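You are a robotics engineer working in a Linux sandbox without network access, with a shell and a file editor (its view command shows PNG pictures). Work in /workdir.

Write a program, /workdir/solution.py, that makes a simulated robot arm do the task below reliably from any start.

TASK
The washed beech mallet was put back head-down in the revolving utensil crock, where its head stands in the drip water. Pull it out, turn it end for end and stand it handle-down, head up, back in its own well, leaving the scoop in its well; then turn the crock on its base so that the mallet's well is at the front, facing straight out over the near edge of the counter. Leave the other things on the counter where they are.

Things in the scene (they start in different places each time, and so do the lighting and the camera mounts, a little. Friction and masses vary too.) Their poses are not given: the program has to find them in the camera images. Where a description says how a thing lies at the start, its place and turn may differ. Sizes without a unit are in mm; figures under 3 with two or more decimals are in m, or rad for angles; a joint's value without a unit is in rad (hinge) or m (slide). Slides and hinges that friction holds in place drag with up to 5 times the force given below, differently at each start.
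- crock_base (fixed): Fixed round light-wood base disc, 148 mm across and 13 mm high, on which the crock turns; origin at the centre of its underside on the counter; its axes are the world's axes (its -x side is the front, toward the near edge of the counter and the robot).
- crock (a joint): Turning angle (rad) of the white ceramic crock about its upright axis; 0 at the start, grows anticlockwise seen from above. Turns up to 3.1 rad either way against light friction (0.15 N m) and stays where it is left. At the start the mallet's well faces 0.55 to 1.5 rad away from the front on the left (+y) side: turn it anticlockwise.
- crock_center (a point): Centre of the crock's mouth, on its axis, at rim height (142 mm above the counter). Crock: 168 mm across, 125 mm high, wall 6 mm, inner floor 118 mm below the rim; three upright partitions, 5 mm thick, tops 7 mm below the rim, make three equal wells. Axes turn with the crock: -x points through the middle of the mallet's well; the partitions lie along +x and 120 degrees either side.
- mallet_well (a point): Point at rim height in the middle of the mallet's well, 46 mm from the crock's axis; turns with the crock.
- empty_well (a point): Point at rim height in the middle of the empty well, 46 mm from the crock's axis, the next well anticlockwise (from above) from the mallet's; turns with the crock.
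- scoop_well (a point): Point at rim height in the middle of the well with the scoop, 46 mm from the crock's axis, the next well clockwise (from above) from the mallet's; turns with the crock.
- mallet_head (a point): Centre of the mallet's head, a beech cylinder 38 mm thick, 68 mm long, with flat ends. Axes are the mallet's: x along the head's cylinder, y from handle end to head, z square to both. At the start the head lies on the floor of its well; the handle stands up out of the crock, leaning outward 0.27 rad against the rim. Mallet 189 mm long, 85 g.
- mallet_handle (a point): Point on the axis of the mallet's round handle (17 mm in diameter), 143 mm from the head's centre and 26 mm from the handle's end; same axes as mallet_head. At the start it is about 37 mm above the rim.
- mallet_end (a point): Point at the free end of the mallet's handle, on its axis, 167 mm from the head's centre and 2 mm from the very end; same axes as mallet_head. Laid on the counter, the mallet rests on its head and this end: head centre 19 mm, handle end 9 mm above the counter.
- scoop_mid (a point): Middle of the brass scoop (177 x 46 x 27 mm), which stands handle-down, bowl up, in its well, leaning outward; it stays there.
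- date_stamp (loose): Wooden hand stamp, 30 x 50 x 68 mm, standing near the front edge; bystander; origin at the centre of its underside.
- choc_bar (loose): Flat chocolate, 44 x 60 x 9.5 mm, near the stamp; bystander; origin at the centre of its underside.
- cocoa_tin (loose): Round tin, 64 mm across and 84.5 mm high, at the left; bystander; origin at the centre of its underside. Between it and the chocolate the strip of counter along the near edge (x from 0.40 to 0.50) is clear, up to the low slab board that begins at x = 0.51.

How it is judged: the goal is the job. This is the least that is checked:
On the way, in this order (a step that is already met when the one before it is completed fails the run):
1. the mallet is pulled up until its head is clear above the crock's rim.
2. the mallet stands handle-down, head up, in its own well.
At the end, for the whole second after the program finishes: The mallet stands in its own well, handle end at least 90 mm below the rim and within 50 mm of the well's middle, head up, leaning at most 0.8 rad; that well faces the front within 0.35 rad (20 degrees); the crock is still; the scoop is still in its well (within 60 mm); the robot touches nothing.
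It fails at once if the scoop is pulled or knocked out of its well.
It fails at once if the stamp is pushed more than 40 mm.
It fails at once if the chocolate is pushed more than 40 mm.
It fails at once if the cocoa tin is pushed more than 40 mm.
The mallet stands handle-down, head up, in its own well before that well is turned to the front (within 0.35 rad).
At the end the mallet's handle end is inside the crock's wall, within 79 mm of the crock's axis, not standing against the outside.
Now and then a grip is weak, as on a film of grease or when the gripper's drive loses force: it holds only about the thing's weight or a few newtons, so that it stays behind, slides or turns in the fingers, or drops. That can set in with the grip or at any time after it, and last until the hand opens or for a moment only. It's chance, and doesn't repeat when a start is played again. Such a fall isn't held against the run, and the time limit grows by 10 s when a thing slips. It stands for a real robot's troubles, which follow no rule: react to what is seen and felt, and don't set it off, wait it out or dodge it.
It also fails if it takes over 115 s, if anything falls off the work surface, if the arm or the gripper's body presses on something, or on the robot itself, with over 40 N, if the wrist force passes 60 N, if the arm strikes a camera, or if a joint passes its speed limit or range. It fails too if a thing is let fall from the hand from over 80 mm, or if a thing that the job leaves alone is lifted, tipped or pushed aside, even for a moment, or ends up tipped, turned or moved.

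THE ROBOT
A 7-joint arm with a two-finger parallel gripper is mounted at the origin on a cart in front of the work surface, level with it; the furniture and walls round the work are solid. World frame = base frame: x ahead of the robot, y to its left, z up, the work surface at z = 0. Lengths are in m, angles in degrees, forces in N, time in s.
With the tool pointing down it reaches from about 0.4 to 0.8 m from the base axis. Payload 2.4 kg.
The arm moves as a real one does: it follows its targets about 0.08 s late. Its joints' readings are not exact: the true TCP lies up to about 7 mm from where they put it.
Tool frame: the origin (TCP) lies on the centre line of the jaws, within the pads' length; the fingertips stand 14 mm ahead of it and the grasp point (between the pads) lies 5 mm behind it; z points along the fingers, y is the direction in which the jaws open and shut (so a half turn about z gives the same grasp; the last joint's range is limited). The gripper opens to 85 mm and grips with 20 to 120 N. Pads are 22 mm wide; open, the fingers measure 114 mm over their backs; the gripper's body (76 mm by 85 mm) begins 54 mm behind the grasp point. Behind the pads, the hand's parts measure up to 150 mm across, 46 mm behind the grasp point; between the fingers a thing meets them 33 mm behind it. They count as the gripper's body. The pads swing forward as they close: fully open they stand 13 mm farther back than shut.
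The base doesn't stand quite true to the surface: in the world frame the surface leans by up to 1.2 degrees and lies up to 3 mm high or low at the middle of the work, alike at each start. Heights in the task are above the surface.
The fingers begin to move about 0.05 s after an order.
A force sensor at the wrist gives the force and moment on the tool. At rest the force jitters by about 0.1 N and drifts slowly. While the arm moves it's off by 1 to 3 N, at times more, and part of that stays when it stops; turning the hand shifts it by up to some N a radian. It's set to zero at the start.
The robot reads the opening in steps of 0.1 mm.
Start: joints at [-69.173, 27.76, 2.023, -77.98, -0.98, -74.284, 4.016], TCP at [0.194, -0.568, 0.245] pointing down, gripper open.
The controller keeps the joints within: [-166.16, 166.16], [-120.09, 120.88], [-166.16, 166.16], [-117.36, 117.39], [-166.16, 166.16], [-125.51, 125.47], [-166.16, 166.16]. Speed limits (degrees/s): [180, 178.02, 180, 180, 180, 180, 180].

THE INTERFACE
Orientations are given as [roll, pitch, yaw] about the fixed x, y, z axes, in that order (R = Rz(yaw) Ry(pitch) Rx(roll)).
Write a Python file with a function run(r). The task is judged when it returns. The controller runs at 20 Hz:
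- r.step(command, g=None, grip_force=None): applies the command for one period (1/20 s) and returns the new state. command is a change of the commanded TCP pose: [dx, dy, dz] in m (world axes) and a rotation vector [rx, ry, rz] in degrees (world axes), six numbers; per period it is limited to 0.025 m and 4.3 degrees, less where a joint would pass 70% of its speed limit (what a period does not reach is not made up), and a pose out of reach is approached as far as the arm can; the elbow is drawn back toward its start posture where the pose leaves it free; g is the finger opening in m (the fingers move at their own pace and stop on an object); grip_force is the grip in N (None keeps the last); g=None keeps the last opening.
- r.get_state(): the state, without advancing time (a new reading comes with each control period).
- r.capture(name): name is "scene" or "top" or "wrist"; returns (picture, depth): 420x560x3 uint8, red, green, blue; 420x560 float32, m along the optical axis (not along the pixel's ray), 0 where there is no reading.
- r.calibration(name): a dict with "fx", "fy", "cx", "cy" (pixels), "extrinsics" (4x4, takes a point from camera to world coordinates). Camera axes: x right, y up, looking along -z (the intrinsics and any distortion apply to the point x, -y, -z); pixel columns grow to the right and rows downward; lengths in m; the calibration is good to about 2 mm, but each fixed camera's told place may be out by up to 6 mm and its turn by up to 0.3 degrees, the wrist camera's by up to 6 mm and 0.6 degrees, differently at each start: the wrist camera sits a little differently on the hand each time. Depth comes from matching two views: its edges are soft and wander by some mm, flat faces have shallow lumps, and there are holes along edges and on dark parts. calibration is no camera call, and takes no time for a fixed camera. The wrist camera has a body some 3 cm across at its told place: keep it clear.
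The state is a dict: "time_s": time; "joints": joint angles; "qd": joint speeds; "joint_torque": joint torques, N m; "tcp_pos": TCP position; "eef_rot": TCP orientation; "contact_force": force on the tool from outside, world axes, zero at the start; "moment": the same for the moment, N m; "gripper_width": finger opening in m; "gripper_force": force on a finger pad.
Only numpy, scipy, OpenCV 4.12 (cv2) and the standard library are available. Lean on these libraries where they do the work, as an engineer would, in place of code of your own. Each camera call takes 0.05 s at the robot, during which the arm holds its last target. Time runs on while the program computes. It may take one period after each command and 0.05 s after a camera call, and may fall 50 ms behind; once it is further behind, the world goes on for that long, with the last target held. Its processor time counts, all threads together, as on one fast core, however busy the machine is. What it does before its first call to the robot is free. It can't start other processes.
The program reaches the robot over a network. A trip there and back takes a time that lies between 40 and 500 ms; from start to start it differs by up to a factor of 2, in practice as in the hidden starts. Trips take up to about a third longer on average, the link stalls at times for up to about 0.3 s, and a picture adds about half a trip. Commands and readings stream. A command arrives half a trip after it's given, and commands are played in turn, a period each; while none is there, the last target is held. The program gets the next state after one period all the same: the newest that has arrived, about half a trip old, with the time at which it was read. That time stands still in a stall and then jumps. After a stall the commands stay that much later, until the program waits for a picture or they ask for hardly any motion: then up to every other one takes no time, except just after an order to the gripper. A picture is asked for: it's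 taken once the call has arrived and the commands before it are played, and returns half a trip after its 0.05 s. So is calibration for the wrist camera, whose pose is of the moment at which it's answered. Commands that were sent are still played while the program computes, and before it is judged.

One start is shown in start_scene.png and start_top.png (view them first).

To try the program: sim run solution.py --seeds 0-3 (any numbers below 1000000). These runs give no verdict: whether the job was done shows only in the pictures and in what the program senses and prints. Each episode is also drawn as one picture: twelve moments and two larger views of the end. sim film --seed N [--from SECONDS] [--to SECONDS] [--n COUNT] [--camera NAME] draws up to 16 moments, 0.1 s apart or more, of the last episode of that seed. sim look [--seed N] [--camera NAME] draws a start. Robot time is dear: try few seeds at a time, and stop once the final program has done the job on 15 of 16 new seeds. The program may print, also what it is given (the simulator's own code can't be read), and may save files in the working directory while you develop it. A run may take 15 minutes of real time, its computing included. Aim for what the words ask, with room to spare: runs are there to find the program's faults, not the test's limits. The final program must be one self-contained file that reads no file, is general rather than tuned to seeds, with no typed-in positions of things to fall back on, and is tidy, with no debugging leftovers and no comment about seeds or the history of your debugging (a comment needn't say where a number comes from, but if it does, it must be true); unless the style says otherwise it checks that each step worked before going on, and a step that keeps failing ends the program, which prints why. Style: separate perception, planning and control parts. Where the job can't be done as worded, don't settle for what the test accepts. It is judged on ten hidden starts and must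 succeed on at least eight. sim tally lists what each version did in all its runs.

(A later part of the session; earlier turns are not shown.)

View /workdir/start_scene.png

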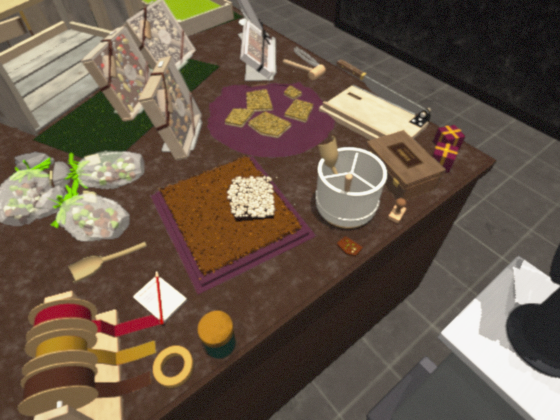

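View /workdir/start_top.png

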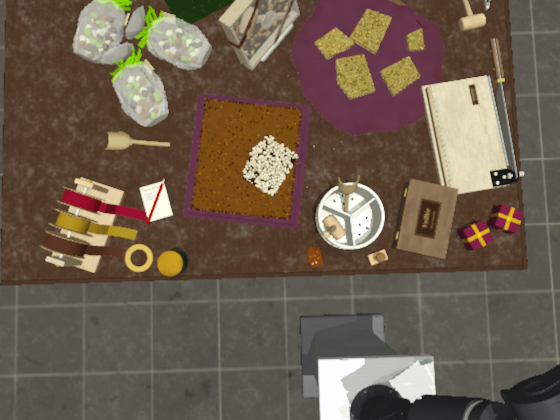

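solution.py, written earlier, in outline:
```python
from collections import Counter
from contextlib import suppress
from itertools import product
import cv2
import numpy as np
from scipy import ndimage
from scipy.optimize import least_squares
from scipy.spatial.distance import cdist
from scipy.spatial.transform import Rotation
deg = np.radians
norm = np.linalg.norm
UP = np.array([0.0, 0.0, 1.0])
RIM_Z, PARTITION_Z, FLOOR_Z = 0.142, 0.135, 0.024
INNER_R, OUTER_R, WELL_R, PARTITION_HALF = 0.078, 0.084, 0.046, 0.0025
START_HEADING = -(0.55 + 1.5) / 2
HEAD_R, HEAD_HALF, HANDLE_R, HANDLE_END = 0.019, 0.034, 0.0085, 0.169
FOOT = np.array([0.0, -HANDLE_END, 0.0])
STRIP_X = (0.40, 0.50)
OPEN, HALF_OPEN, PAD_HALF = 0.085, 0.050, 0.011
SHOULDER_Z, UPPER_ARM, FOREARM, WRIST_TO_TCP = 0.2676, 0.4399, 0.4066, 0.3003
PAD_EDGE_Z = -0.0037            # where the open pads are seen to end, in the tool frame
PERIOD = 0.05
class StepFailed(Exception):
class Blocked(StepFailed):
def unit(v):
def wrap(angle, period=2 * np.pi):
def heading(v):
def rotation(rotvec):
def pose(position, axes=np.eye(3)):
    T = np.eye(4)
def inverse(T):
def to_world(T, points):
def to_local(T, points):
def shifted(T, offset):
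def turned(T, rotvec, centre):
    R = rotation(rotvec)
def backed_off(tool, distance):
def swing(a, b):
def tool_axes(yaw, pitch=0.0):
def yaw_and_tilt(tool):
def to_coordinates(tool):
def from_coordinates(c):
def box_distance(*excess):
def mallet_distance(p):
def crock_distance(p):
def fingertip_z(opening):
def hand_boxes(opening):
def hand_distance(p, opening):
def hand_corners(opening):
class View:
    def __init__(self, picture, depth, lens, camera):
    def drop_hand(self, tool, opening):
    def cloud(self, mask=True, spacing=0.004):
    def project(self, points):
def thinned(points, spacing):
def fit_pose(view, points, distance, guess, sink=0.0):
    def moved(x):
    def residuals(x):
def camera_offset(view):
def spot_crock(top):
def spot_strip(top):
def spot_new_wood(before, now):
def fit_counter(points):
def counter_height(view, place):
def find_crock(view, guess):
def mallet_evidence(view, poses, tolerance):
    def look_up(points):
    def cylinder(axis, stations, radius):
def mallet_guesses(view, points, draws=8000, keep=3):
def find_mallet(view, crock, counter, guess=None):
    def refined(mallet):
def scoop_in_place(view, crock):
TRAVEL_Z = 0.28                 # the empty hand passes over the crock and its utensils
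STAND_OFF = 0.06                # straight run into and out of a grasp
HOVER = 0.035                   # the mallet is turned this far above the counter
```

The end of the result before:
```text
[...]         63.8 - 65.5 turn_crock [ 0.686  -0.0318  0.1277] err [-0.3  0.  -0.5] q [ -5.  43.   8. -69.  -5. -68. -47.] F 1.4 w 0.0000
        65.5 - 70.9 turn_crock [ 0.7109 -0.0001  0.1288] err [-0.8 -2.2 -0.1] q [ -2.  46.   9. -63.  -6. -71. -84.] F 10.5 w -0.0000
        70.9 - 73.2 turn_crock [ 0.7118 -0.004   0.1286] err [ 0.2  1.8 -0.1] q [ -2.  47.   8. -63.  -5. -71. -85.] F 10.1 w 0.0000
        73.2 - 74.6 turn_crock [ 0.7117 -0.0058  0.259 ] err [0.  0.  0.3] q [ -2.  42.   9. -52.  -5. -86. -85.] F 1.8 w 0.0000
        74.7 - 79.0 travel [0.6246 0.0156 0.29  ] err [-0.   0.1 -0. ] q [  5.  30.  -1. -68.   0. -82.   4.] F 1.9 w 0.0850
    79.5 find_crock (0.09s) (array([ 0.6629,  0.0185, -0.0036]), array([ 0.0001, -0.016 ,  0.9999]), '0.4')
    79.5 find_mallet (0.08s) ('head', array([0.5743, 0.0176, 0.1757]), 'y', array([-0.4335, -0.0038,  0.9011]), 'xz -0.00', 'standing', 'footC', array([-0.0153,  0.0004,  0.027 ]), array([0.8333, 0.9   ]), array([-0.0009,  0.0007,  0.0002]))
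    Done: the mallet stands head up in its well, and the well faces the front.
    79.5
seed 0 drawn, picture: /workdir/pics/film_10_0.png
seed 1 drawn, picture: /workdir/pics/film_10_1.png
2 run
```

View /workdir/pics/film_10_0.png

```bash
cd /workdir; cat > sv.py <<'E'
from solution import *
import pickle,sys
np.set_printoptions(precision=4, suppress=True, linewidth=170)
def load(key):
    L=pickle.load(open('data/r%s.pkl'%key,'rb'));V=[]
    for pic,d,lens,cam,solid,crock,counter,guess,o in L['views']:
        v=View(pic,d,lens,cam);v.solid=solid;V.append((v,crock,counter,guess,o))
    return L,V
if __name__=='__main__':
    L,V=load(sys.argv[1]);ims=[]
    for v,crock,counter,guess,o in V:
        im=v.picture[...,::-1].copy();im[cv2.morphologyEx(v.wooden.astype('u1'),cv2.MORPH_GRADIENT,np.ones((2,2)))>0]//=2
        for T,c in ((guess,(255,0,0)),(o,(0,255,0))):
            if T is not None:
                r,cc,_,ins=v.project(to_world(T,np.r_[np.linspace(0,FOOT,30),np.linspace([-.034,0,0],[.034,0,0],12)]))
                for a,b in zip(r[ins],cc[ins]):cv2.circle(im,(int(b),int(a)),2,c,-1)
        ims.append(cv2.resize(im,(448,336)))
    while len(ims)%4: ims.append(ims[0]*0)
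    cv2.imwrite('a.png',np.vstack([np.hstack(ims[i:i+4]) for i in range(0,len(ims),4)]))
E
python3 sv.py 470347; python3 - <<'E'
from sv import *
L,V=load(470347)
for s in L['st'][::3]:
    t=s['time_s']
    if 41<t<52 or 68<t<83 or t<7: print('%.2f'%t,s['tcp_pos'],s['qd'].round(),s['contact_force'].round(1))
E
```

View /workdir/a.png

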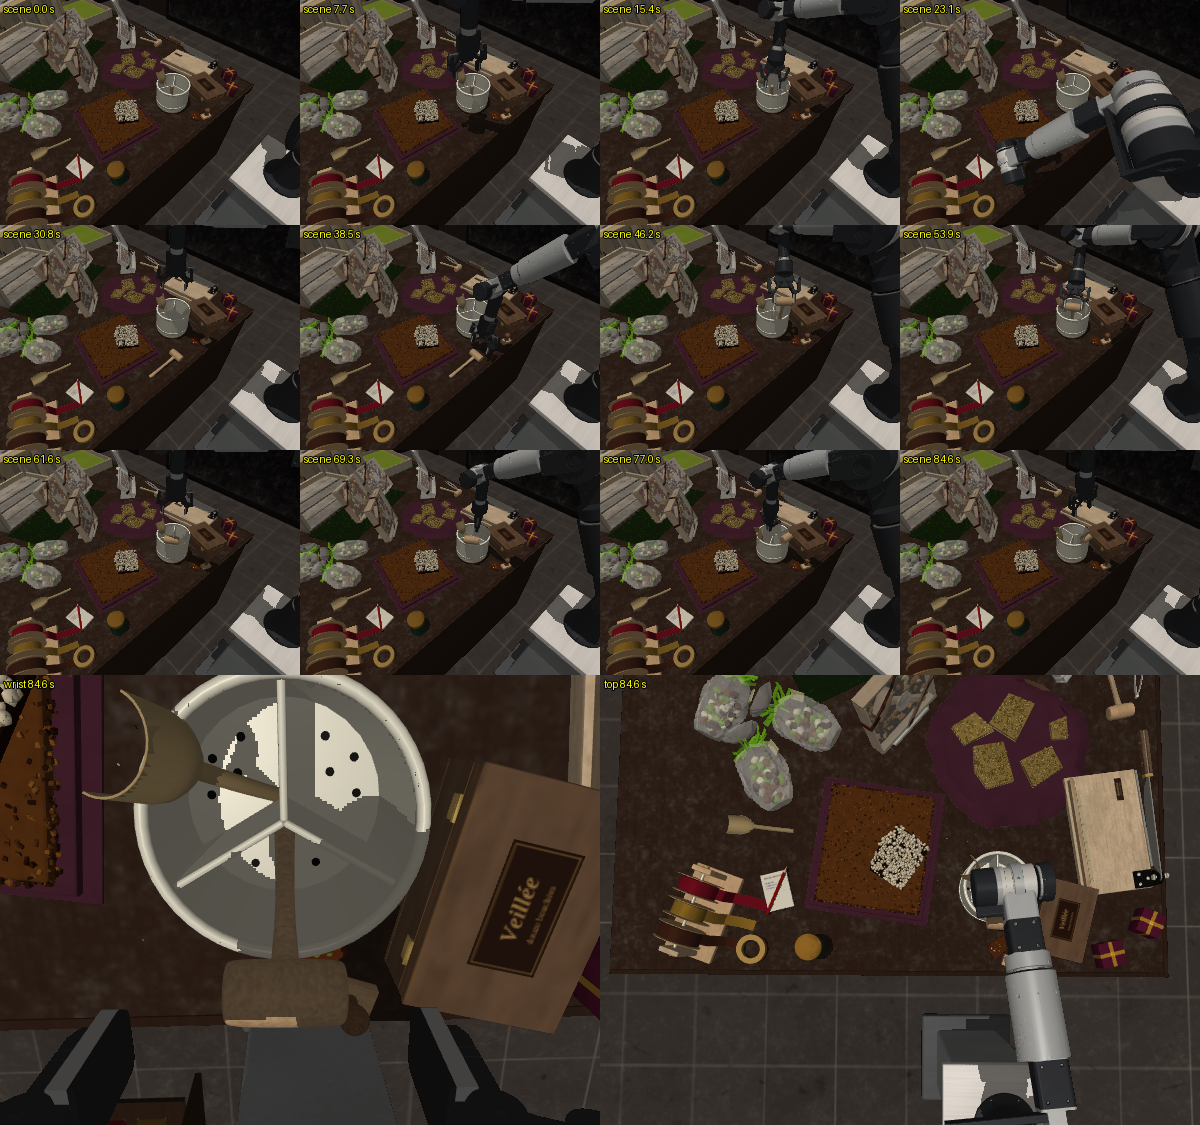

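```text
1.19 [ 0.1944 -0.5676  0.2453] [ 0.  0. -0. -0. -0.  0. -0.] [-0.1 -0.1  0. ]
1.33 [ 0.1944 -0.5676  0.2453] [ 0. -0. -0.  0. -0. -0.  0.] [-0.  0. -0.]
1.48 [ 0.1944 -0.5676  0.2453] [-0. -0. -0.  0. -0.  0.  0.] [-0.1  0.1 -0.1]
1.65 [ 0.1942 -0.5673  0.2539] [ -0.  -4.   1.   9.   0. -11.   0.] [0.1 0.3 0.1]
1.79 [ 0.1942 -0.566   0.2842] [ -2. -10.   5.  34.  -2. -42.   1.] [-1.   0.4 -1.6]
1.95 [ 0.1987 -0.5571  0.3325] [ 10. -24.   2.  -9.  -0. -12.  -4.] [ 0.3 -1.6  1. ]
2.09 [ 0.2126 -0.5154  0.3424] [ 26. -38.   1. -52.   2.  12.  -4.] [-0.3 -0.3  0.2]
2.23 [ 0.2314 -0.4626  0.3421] [ 28. -35.   4. -44.   1.  10.   0.] [-0.4  0.6  0.3]
2.36 [ 0.2481 -0.418   0.3425] [ 29. -32.   7. -38.   1.   6.   4.] [-0.9  0.3 -0.3]
2.52 [ 0.269  -0.3615  0.3424] [ 31. -29.  10. -32.   2.   3.   9.] [-1.3 -0.3 -0.4]
2.65 [ 0.2865 -0.3139  0.3425] [ 32. -25.  13. -26.   3.   1.  13.] [-0.4 -0.1  0.1]
2.82 [ 0.3085 -0.2544  0.3425] [ 34. -19.  16. -19.   4.  -0.  17.] [-0.6  0.3 -0.2]
2.99 [ 0.3318 -0.1921  0.3425] [ 35. -12.  19. -11.   4.  -0.  20.] [-1.1 -1.4  0.2]
3.14 [ 0.3517 -0.1386  0.3426] [35. -5. 20. -4.  3. -0. 22.] [-1.1 -0.   0.1]
3.28 [ 0.369  -0.0903  0.3425] [34.  1. 19.  0.  1.  0. 23.] [-0.8 -1.1 -0.3]
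3.43 [ 0.3871 -0.037   0.3422] [35.  9. 21.  9.  0.  1. 23.] [-1.5 -0.2  1. ]
3.57 [0.4046 0.0111 0.3423] [34. 16. 20. 14. -5.  0. 23.] [-1.3 -1.6 -0.2]
3.73 [0.4268 0.0705 0.3423] [ 33.  23.  18.  22. -10.  -0.  21.] [-1.7 -0.6  0.2]
3.89 [0.4477 0.127  0.3423] [ 33.  29.  16.  29. -15.  -4.  18.] [-1.2 -0.6 -0.9]
4.04 [0.4671 0.18   0.3423] [ 31.  32.  12.  34. -18.  -7.  13.] [-1.6 -0.4  0.7]
4.19 [0.4808 0.2191 0.3414] [19. 16. -1. 17. -7. -4.  3.] [-0.4 -0.4  0.1]
4.34 [0.4827 0.2261 0.3407] [  9.  -0. -14.   1.  -0.  -1.  -2.] [-1.9 -0.6 -0.4]
4.50 [0.483  0.2234 0.3414] [  9.   1. -11.   2.   2.   0.  -2.] [-1.6 -0.8  0. ]
4.64 [0.483  0.2241 0.341 ] [  9.   2. -10.   2.   2.  -0.  -2.] [-1.6 -0.7 -0. ]
4.79 [0.4829 0.2245 0.3403] [  8.   1. -10.   2.   2.  -0.  -2.] [-1.8 -0.8 -0.1]
4.93 [0.4828 0.2248 0.3401] [ 8.  1. -9.  2.  2.  0. -2.] [-1.7 -0.6 -0.1]
5.08 [0.4828 0.2249 0.3401] [ 7.  1. -9.  2.  2. -0. -2.] [-1.7 -0.7 -0.1]
5.24 [0.4828 0.2249 0.34  ] [ 7.  1. -8.  2.  1. -0. -2.] [-1.8 -0.7  0. ]
5.39 [0.4828 0.225  0.34  ] [ 6.  1. -8.  2.  1. -0. -2.] [-1.8 -0.7 -0. ]
5.55 [0.4829 0.225  0.34  ] [ 6.  1. -8.  2.  1. -0. -1.] [-1.7 -0.8  0.1]
5.68 [0.4829 0.225  0.34  ] [ 6.  1. -7.  1.  1. -0. -1.] [-1.7 -0.7  0.1]
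5.85 [0.4829 0.225  0.34  ] [ 5.  1. -7.  1.  1. -0. -1.] [-1.7 -0.8 -0.1]
5.97 [0.4829 0.225  0.34  ] [ 5.  1. -6.  1.  1.  0. -1.] [-1.7 -0.8  0. ]
6.13 [0.4829 0.225  0.34  ] [ 5.  1. -6.  1.  1. -0. -1.] [-1.8 -0.7 -0. ]
6.29 [0.4829 0.225  0.34  ] [ 4.  1. -6.  1.  1.  0. -1.] [-1.8 -0.8 -0. ]
6.44 [0.4829 0.225  0.34  ] [ 4.  1. -5.  1.  1. -0. -1.] [-1.8 -0.6 -0.1]
41.12 [0.4491 0.1676 0.0138] [-0. -0.  0. -0. -0. -0. -0.] [-1.2 -2.7 -0.1]
41.27 [0.4492 0.1676 0.0138] [-0. -0. -0.  1.  0. -2.  0.] [ 1.8 -3.4 -0.6]
41.41 [0.4493 0.1677 0.0141] [ 0. -0.  0. -0.  0. -0.  0.] [-0.9 -2.8 -0.9]
41.58 [0.4493 0.1677 0.0141] [ 0. -0. -0. -0.  0.  0.  0.] [-1.1 -2.7 -1. ]
41.71 [0.4493 0.1677 0.0141] [-0.  0. -0. -0.  0.  0.  0.] [-1.1 -2.8 -1. ]
41.87 [0.4493 0.1677 0.0141] [ 0.  0.  0.  0. -0.  0. -0.] [-1.1 -2.6 -0.9]
42.02 [0.4486 0.1683 0.0159] [ 2. -5. -0. -0. -0. -8.  4.] [-0.8 -2.7 -2.1]
42.16 [0.4465 0.1679 0.0311] [ 20. -19. -15.   7. -22. -23.  34.] [-1.  -3.9 -1.9]
42.30 [0.448  0.168  0.0622] [ 69. -13. -38.  21. -70. -37.  93.] [ 0.1 -4.3 -0.7]
42.48 [0.4483 0.1786 0.1012] [ 69.   8. -25.  34. -70. -61.  89.] [-1.3 -3.8 -0.5]
42.62 [0.4478 0.1937 0.1291] [ 49.  22.  -9.  42. -52. -73.  64.] [-0.7 -2.9  0.5]
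42.78 [0.4475 0.2159 0.1575] [ 33.  35.   0.  50. -37. -79.  40.] [-0.9 -2.8 -0.1]
42.90 [0.4481 0.2334 0.1748] [ 25.  42.   4.  55. -31. -80.  26.] [-0.9 -2.  -0.3]
43.08 [0.4477 0.2634 0.1946] [ 12.  30.   3.  43. -19. -57.   4.] [-0.6 -1.1 -0.2]
43.22 [0.447  0.2735 0.2168] [  1.  -6.   0.  14.  -7. -27. -10.] [-0.9 -1.7  0.4]
43.38 [0.4467 0.2734 0.2552] [  0. -13.  -1.  13.  -5. -21. -12.] [-0.7 -1.6  0.2]
43.52 [0.4466 0.2735 0.2873] [ -1.  -9.  -1.  16.  -5. -22. -13.] [-0.9 -2.3  0.5]
43.68 [0.4473 0.2717 0.3175] [-13.   5.  -1.  31.  10. -32.   8.] [-1.5 -2.4  1.5]
43.82 [0.4517 0.2647 0.3264] [-29.  24.  -3.  43.  28. -40.  29.] [-1.4 -1.6  1.3]
43.88 [0.4549 0.2601 0.326 ] [-30.  25.  -4.  44.  32. -40.  32.] [-0.8 -2.6  0.9]
44.13 [0.4663 0.2363 0.3198] [  20.   46. -129.   23.   81.   -4.  -34.] [-1.3 -1.6  0.6]
44.23 [0.4658 0.2277 0.3164] [  7.  28. -79.   5.  73.  -3.  -0.] [-1.  -0.2  1. ]
44.42 [0.46   0.2006 0.2974] [-54. -40.  96. -33. -12.   0.  91.] [-2.2 -1.1 -0.7]
44.55 [0.4567 0.1826 0.2883] [-73. -37. 110. -29. -12.  -0. 103.] [-1.6 -2.   0.2]
44.73 [0.458  0.1644 0.2816] [-83. -20. 105. -19.  -0.   0.  96.] [-1.6 -1.3 -0.7]
44.88 [0.4628 0.1548 0.2806] [-30.   1.  -1.   5.  41.   0.  51.] [-1.6  0.9 -0.4]
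45.02 [0.4706 0.1403 0.2806] [-23.   0. -17.   3.  44.   9.  44.] [-0.7 -0.8  0.8]
45.18 [0.4789 0.1289 0.2794] [-24.  -5. -13.  -6.  41.  15.  42.] [-0.9 -0.5  0.5]
45.31 [0.4845 0.1216 0.2798] [-24.  -9. -11. -12.  40.  20.  40.] [-1.7  6.6  1.7]
45.48 [0.4927 0.1068 0.2798] [-23. -12. -13. -19.  29.  24.  36.] [-3.   1.   0.9]
45.56 [0.4959 0.1    0.2791] [-19. -10.  -8. -18.  25.  23.  26.] [-1.8 -1.8  0. ]
45.77 [0.4994 0.0926 0.2757] [-4. -0.  7. -2. -0.  3.  4.] [-0.5 -1.4  0.5]
45.90 [0.5001 0.0942 0.2747] [-3. -1.  6. -1. -2.  1.  3.] [ 0.7 -2.2  1. ]
46.08 [0.5003 0.0948 0.2747] [-4. -1.  6. -1. -2.  1.  2.] [ 2.9 -0.2  1.3]
46.23 [0.5004 0.0948 0.2748] [-3. -1.  6. -1. -2.  1.  1.] [4.5 1.4 0.9]
46.38 [0.5001 0.0944 0.2748] [-3. -1.  5. -1. -2.  1.  2.] [4.2 1.  1.5]
46.51 [0.4998 0.0937 0.2747] [-3. -1.  5. -1. -2.  1.  2.] [3.5 0.7 0.4]
46.68 [0.4995 0.0931 0.2746] [-3. -1.  4. -1. -2.  0.  2.] [ 2.4 -0.6  0.7]
46.83 [0.4995 0.0929 0.2747] [-2. -1.  4. -1. -2.  1.  1.] [ 2.3 -1.3  0.9]
46.94 [0.4995 0.093  0.2747] [-2. -1.  4. -1. -2.  1.  1.] [ 1.9 -1.5  0.9]
47.12 [0.4994 0.0932 0.2747] [-2. -0.  4. -1. -2.  1.  1.] [ 1.1 -1.6  0.8]
47.27 [0.4995 0.0932 0.2747] [-2. -0.  4. -1. -1.  1.  1.] [ 1.  -1.8  0.7]
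47.42 [0.4995 0.0933 0.2747] [-2. -0.  3. -1. -1.  1.  1.] [ 0.9 -1.9  0.8]
47.58 [0.4996 0.0935 0.2747] [-2. -0.  3. -1. -1.  0.  1.] [ 0.7 -2.   0.9]
47.73 [0.4996 0.0935 0.2747] [-2. -0.  3. -1. -1.  1.  1.] [ 0.7 -1.9  0.9]
47.88 [0.4996 0.0935 0.2747] [-2. -0.  3. -1. -1.  1.  1.] [ 0.8 -1.8  1. ]
48.02 [0.4997 0.0935 0.2747] [-2. -0.  2. -1. -1.  1.  1.] [ 0.8 -1.7  1. ]
48.17 [0.4997 0.0935 0.2747] [-1. -0.  2. -1. -1.  0.  1.] [ 0.6 -1.8  1. ]
48.33 [0.4997 0.0935 0.2747] [-1. -0.  2. -0. -1.  0.  1.] [ 0.6 -1.8  1. ]
48.45 [0.5002 0.094  0.2751] [-2. -0.  2.  2.  2. -0.  9.] [ 0.9 -1.3 -0.7]
48.63 [0.5091 0.101  0.286 ] [-2.  0.  3. 12. 12. -1. 20.] [-0.2 -1.3  0.6]
48.77 [0.5188 0.1074 0.2969] [-2.  1.  4. 11. 12. -0. 21.] [-0.6 -0.4 -0.1]
48.92 [0.5286 0.1143 0.308 ] [-2.  0.  4. 10. 11.  0. 21.] [ 0.  -0.8  0.3]
49.08 [0.5368 0.1199 0.3176] [-2. -0.  4.  6.  5.  2. 12.] [ 0.3 -0.9  1. ]
49.22 [0.5396 0.1215 0.3199] [-2.  0.  3.  0.  0.  1.  2.] [-0.5  0.1  0.3]
49.38 [0.5405 0.1218 0.3202] [-2.  0.  3. -0. -2.  1.  1.] [-0.2 -0.2  0.6]
49.52 [0.5404 0.1216 0.3195] [-2. -0.  3. -1. -1.  1.  1.] [-0.3 -0.2  0.6]
49.68 [0.5403 0.1215 0.319 ] [-1.  0.  3. -1. -1.  1.  1.] [-0.3 -0.1  0.4]
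49.82 [0.5402 0.1215 0.3187] [-1. -0.  3. -1. -1.  1.  1.] [-0.3 -0.2  0.4]
49.97 [0.5402 0.1215 0.319 ] [-1. -1.  2. -1. -1.  0.  1.] [-0.3 -0.2  0.3]
50.10 [0.5402 0.1215 0.3192] [-1. -0.  2. -1. -1.  0.  1.] [-0.1 -0.1  0.4]
50.28 [0.5401 0.1215 0.3193] [-1. -0.  2. -0. -1.  0.  0.] [-0.1 -0.2  0.4]
50.42 [0.5401 0.1215 0.3194] [-1. -0.  2. -0. -1.  0.  1.] [-0.3 -0.2  0.4]
50.57 [0.5401 0.1214 0.3194] [-1. -0.  2. -0. -1.  0.  1.] [-0.2 -0.1  0.4]
50.70 [0.5401 0.1215 0.3194] [-1. -0.  2. -0. -1.  0.  0.] [-0.2 -0.1  0.5]
50.87 [0.5401 0.1215 0.3194] [-1. -0.  2. -0. -1.  0.  0.] [-0.2 -0.2  0.4]
51.02 [0.5401 0.1215 0.3194] [-1. -0.  1. -0. -0.  0.  0.] [-0.2 -0.2  0.4]
51.17 [0.5401 0.1215 0.3194] [-1. -0.  1. -0. -1.  0.  0.] [-0.2 -0.2  0.4]
51.28 [0.5401 0.1215 0.3194] [-1. -0.  1. -0. -1.  0.  0.] [-0.2 -0.2  0.3]
68.13 [ 0.6152 -0.0083  0.1284] [ 1.  0. -1.  1.  1. -0. -0.] [-1.9 -1.7  0.2]
68.28 [ 0.6153 -0.0083  0.1283] [ 1.  0. -1.  0.  1.  0. -0.] [-1.9 -1.6  0.3]
68.41 [ 0.6154 -0.0083  0.1283] [ 1.  0. -1.  0.  1. -0. -1.] [-1.7 -1.7  0.1]
68.58 [ 0.6155 -0.0083  0.1283] [ 1.  0. -1.  0.  1.  0. -1.] [-1.8 -1.7  0.2]
68.73 [ 0.6155 -0.0083  0.1283] [ 1.  0. -1.  0.  1. -0. -1.] [-1.9 -1.7  0.2]
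68.88 [ 0.6155 -0.0083  0.1283] [ 1.  0. -1.  0.  1.  0. -0.] [-2.  -1.6  0.2]
69.04 [ 0.6158 -0.008   0.1284] [ 1.  1. -1.  2.  0. -1.  0.] [-2.2 -1.5  0.2]
69.18 [ 0.6178 -0.0065  0.1285] [ 1.  2.  0.  4.  0. -2.  1.] [-2.  -1.8  0.3]
69.33 [ 0.6204 -0.0048  0.1284] [-0.  2.  0.  4. -0. -5. -7.] [-5.1 -3.   2.1]
69.46 [ 0.6207 -0.0051  0.1284] [ -2.   1.   4.   3.  -4.  -4. -19.] [-11.3  -7.2   6. ]
69.62 [ 0.624  -0.0037  0.1284] [ -3.   2.   6.   3.  -4.  -2. -24.] [-10.9  -7.3   5. ]
69.78 [ 0.6276 -0.0018  0.1285] [ -2.   2.   6.   3.  -4.  -2. -24.] [-10.7  -7.9   5.2]
69.92 [0.6305 0.     0.1285] [ -2.   1.   5.   3.  -4.  -2. -24.] [-10.6  -8.4   5.3]
70.08 [0.6336 0.0023 0.1286] [ -2.   2.   5.   3.  -4.  -1. -24.] [-10.1  -8.8   4.3]
70.22 [0.636  0.0044 0.1286] [ -1.   1.   5.   2.  -4.  -1. -24.] [ -9.8 -10.    5. ]
70.37 [0.6386 0.0069 0.1287] [ -1.   1.   5.   2.  -3.  -1. -24.] [-10.2 -10.    4. ]
70.53 [0.6411 0.0097 0.1288] [ -1.   1.   4.   2.  -3.  -1. -24.] [ -9.1 -10.6   3.5]
70.68 [0.6434 0.0128 0.1288] [ -1.   1.   4.   2.  -3.  -1. -24.] [ -9.  -11.2   2.8]
70.83 [0.6453 0.0156 0.1289] [ -0.   1.   4.   2.  -3.  -1. -24.] [ -8.2 -11.9   2.8]
70.99 [0.6472 0.0191 0.129 ] [ -0.   1.   3.   1.  -2.  -1. -24.] [ -7.7 -12.2   2.1]
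71.14 [0.6486 0.0222 0.129 ] [ -0.   1.   2.   1.  -1.  -1. -19.] [ -7.3 -12.1   1.9]
71.28 [0.6491 0.0234 0.129 ] [ 1.  1. -0.  1. -0. -0. -6.] [ -7.2 -12.5   2.2]
71.42 [0.6493 0.0238 0.1291] [ 2.  0. -3.  1.  2.  0. -2.] [ -7.1 -12.    2.2]
71.57 [0.6493 0.0239 0.129 ] [ 2.  0. -3.  1.  2.  0. -1.] [ -7.  -12.    2.2]
71.74 [0.6493 0.0239 0.129 ] [ 2.  0. -3.  1.  2.  0. -1.] [ -7.1 -12.    1.9]
71.85 [0.6493 0.0239 0.129 ] [ 2.  0. -3.  1.  2.  0. -1.] [ -7.  -11.9   1.9]
72.02 [0.6493 0.0239 0.129 ] [ 2.  0. -3.  1.  2. -0. -1.] [ -7.1 -11.9   2. ]
72.19 [0.6493 0.0239 0.129 ] [ 1.  0. -2.  1.  2. -0. -1.] [ -7.1 -12.    1.9]
72.33 [0.6493 0.0239 0.129 ] [ 2.  0. -2.  0.  1.  0. -1.] [ -7.1 -12.    2. ]
72.49 [0.6493 0.0239 0.129 ] [ 1.  0. -2.  1.  1. -0. -1.] [ -7.2 -12.    2. ]
72.64 [0.6493 0.0239 0.129 ] [ 1.  0. -2.  1.  1.  0. -1.] [ -7.4 -12.    2.1]
72.74 [0.6493 0.0239 0.129 ] [ 1.  0. -2.  0.  1. -0. -1.] [ -7.3 -12.    2. ]
72.92 [0.6493 0.0239 0.129 ] [ 1.  0. -2.  0.  1. -0. -1.] [ -7.2 -11.8   1.8]
73.09 [0.6493 0.0239 0.129 ] [ 1.  0. -2.  0.  1. -0. -1.] [ -7.1 -11.9   1.9]
73.23 [0.6493 0.0239 0.129 ] [ 1.  0. -2.  0.  1. -0. -1.] [ -7.2 -12.    1.8]
73.39 [0.6493 0.0239 0.129 ] [ 1.  0. -1.  0.  1. -0. -1.] [ -7.1 -11.9   1.8]
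73.49 [0.6493 0.0239 0.129 ] [ 1.  0. -1.  0.  1. -0. -1.] [ -7.  -11.9   1.7]
73.65 [0.6493 0.0239 0.129 ] [ 1.  0. -1.  0.  1.  0. -1.] [ -7.  -11.9   1.7]
73.83 [0.6493 0.0239 0.129 ] [ 1.  0. -1.  0.  1.  0. -1.] [ -7.  -11.9   1.7]
73.97 [0.6493 0.0239 0.129 ] [ 1.  0. -1.  0.  1. -0. -1.] [ -7.3 -12.5   1.6]
74.12 [0.6493 0.0245 0.129 ] [ 1.  0. -1.  0.  1.  0. -0.] [ -6.6 -12.8   1. ]
74.28 [0.6495 0.0263 0.129 ] [ 1. -0. -1.  0.  1.  0. -0.] [ -7.4 -13.    0.6]
74.38 [0.6496 0.0273 0.129 ] [ 1.  0. -1.  0.  1.  0. -1.] [ -8.3 -13.9   0.8]
74.58 [0.6497 0.0278 0.129 ] [ 1.  0. -1.  0.  1.  0. -0.] [ -8.6 -14.2   0.9]
74.73 [0.6497 0.0278 0.129 ] [ 1.  0. -1.  0.  1. -0. -1.] [ -8.7 -14.1   1. ]
74.88 [0.6497 0.0278 0.129 ] [ 1.  0. -1.  0.  1.  0. -0.] [ -8.8 -14.1   0.9]
75.03 [0.6499 0.0278 0.129 ] [ 0.  0. -1.  0.  1.  1. -2.] [ -7.7 -12.4   0.6]
75.17 [0.6513 0.0277 0.1291] [-1. -0.  0.  1.  2.  2. -3.] [-3.  -6.4 -0.3]
75.33 [0.6526 0.0277 0.1295] [ 0. -0. -1.  0.  1.  1. -1.] [-1.9 -4.  -0.2]
75.49 [0.6532 0.0274 0.1298] [-0.  0. -1.  0.  0.  0. -0.] [-1.1 -2.8  0.3]
75.63 [0.6532 0.0267 0.1299] [ 0.  0. -1.  0.  0.  0. -0.] [-1.  -3.   0.4]
75.78 [0.6531 0.0267 0.1297] [ 0.  0. -1. -0.  0. -0. -0.] [-1.1 -2.8  0.4]
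75.92 [0.6531 0.0268 0.1297] [ 0. -0. -1.  0.  0.  0. -0.] [-1.2 -2.7  0.3]
76.07 [0.6531 0.0268 0.1297] [ 0. -0. -0.  0.  0. -0. -0.] [-1.1 -2.7  0.3]
76.23 [0.6531 0.0269 0.1297] [ 0.  0. -0.  0.  0. -0. -0.] [-1.2 -2.7  0.3]
76.38 [0.6531 0.0268 0.1297] [ 0.  0. -0.  0.  0.  0. -0.] [-1.2 -2.8  0.2]
76.53 [0.6531 0.0268 0.1297] [ 0.  0. -1.  0.  0.  0. -0.] [-1.  -2.7  0.3]
76.67 [0.653  0.0262 0.1296] [-0.  0. -1. -0.  0. -1. -0.] [-1.1 -2.5  0.5]
76.83 [0.6517 0.0239 0.1294] [ 0.  0. -1.  0. -0. -1. -0.] [-1.1 -2.8  0.3]
76.99 [0.6511 0.0224 0.1293] [-0.  0. -0. -0. -0. -0. -0.] [-1.2 -2.7  0.4]
77.14 [0.651  0.0216 0.1292] [ 0.  0. -1. -0. -0. -0. -0.] [-1.  -2.6  0.1]
77.24 [0.6509 0.021  0.1291] [ 0.  0. -0.  0. -0. -0. -0.] [-1.1 -2.6  0.3]
77.44 [0.6502 0.0205 0.1318] [ -0.  -3.   0.   4.   0. -10.  -0.] [-0.8 -2.7 -0.9]
77.58 [0.6501 0.0203 0.1477] [ -0. -10.  -0.  10.   0. -20.   0.] [-1.4 -2.5 -0.8]
77.73 [0.651  0.0203 0.1805] [ -0. -10.   2.  14.   0. -24.   0.] [-1.5 -2.6  0.2]
77.86 [0.6511 0.0208 0.206 ] [ -1.  -8.   2.  16.   0. -24.   1.] [-1.8 -2.9  0.1]
78.03 [0.6511 0.0213 0.2388] [ -1.  -6.   2.  17.   0. -22.   1.] [-1.2 -3.2  1.3]
78.17 [0.6518 0.0216 0.2584] [-1. -2.  1.  5. -1. -7.  0.] [-1.1 -2.7  1.1]
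78.32 [0.6512 0.0216 0.26  ] [-0.  0.  0. -0. -0. -0.  0.] [-1.1 -2.8  0.2]
78.48 [0.6512 0.0214 0.26  ] [-0. -0.  0.  0.  0.  0.  0.] [-1.  -2.9  0.2]
78.61 [0.6512 0.0213 0.26  ] [-0. -0.  0.  0. -0.  0.  0.] [-1.  -2.7  0.3]
78.78 [0.6503 0.0212 0.2599] [-0.  0.  0.  2.  0. -6.  1.] [-1.  -2.6 -0.1]
78.88 [0.6491 0.0211 0.2652] [ -0.  -3.   0.  11.  -0. -15.  13.] [-0.8 -2.5 -0.6]
78.88 [0.6491 0.0211 0.2652] [ -0.  -3.   0.  11.  -0. -15.  13.] [-0.8 -2.5 -0.6]
79.24 [0.6349 0.0242 0.2909] [ 1. -0. -1. -1.  0.  1.  6.] [-1.8 -2.6  0.4]
79.39 [0.634  0.0258 0.29  ] [  9.  -4. -12.  -9.   6.   5.  57.] [-0.  -3.3  0.1]
79.46 [0.6293 0.0268 0.2892] [ 12.  -7. -16. -13.   6.   5.  68.] [-1.6 -2.   0.1]
79.68 [0.6124 0.0307 0.2898] [ 12.  -6. -14. -11.   5.   4.  71.] [-1.4 -1.5 -0.6]
79.84 [0.6009 0.0337 0.2898] [ 12.  -6. -13. -11.   5.   3.  71.] [-1.7 -2.   0.6]
79.99 [0.59   0.0364 0.2898] [ 12.  -6. -13. -10.   5.   3.  72.] [-1.6 -1.4  0.3]
80.13 [0.5798 0.0389 0.2898] [ 11.  -6. -12. -10.   4.   2.  72.] [-1.9 -1.8  0.4]
80.29 [0.5691 0.0415 0.2899] [ 7. -5. -7. -8.  2.  1. 50.] [-1.4  0.3  0.7]
80.43 [0.5647 0.0424 0.2901] [-0. -2. -0. -2. -0.  1. 12.] [-1.9 -0.3  0.3]
80.58 [0.5643 0.043  0.29  ] [-2. -1.  4. -1. -2.  0.  2.] [-1.5 -0.6  0.2]
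80.73 [0.5641 0.0431 0.2898] [-3. -1.  4. -1. -2.  0.  1.] [-1.6 -0.7  0.3]
80.88 [0.5641 0.0428 0.29  ] [-2. -1.  4. -1. -2.  0.  1.] [-1.7 -0.6  0.2]
81.03 [0.564  0.0427 0.29  ] [-2. -1.  3. -1. -2.  0.  1.] [-1.6 -0.5  0.3]
81.18 [0.564  0.0427 0.29  ] [-2. -1.  3. -1. -1.  0.  1.] [-1.7 -0.5  0.2]
81.33 [0.564  0.0427 0.29  ] [-2. -1.  3. -1. -1. -0.  1.] [-1.7 -0.6  0.3]
81.49 [0.564  0.0427 0.29  ] [-2. -1.  3. -1. -1.  0.  1.] [-1.8 -0.6  0.3]
81.62 [0.564  0.0427 0.29  ] [-2. -1.  3. -1. -1.  0.  1.] [-1.7 -0.7  0.2]
81.78 [0.564  0.0427 0.29  ] [-2. -1.  3. -0. -1.  0.  1.] [-1.7 -0.5  0.2]
81.93 [0.564  0.0427 0.29  ] [-2. -1.  2. -0. -1.  0.  1.] [-1.7 -0.5  0.3]
82.08 [0.564  0.0427 0.29  ] [-2. -1.  2. -1. -1.  0.  1.] [-1.7 -0.6  0.2]
82.20 [0.564  0.0427 0.29  ] [-2. -0.  2. -1. -1.  0.  1.] [-1.7 -0.6  0.3]
82.38 [0.564  0.0427 0.29  ] [-1. -1.  2. -1. -1.  0.  1.] [-1.8 -0.6  0.3]
```

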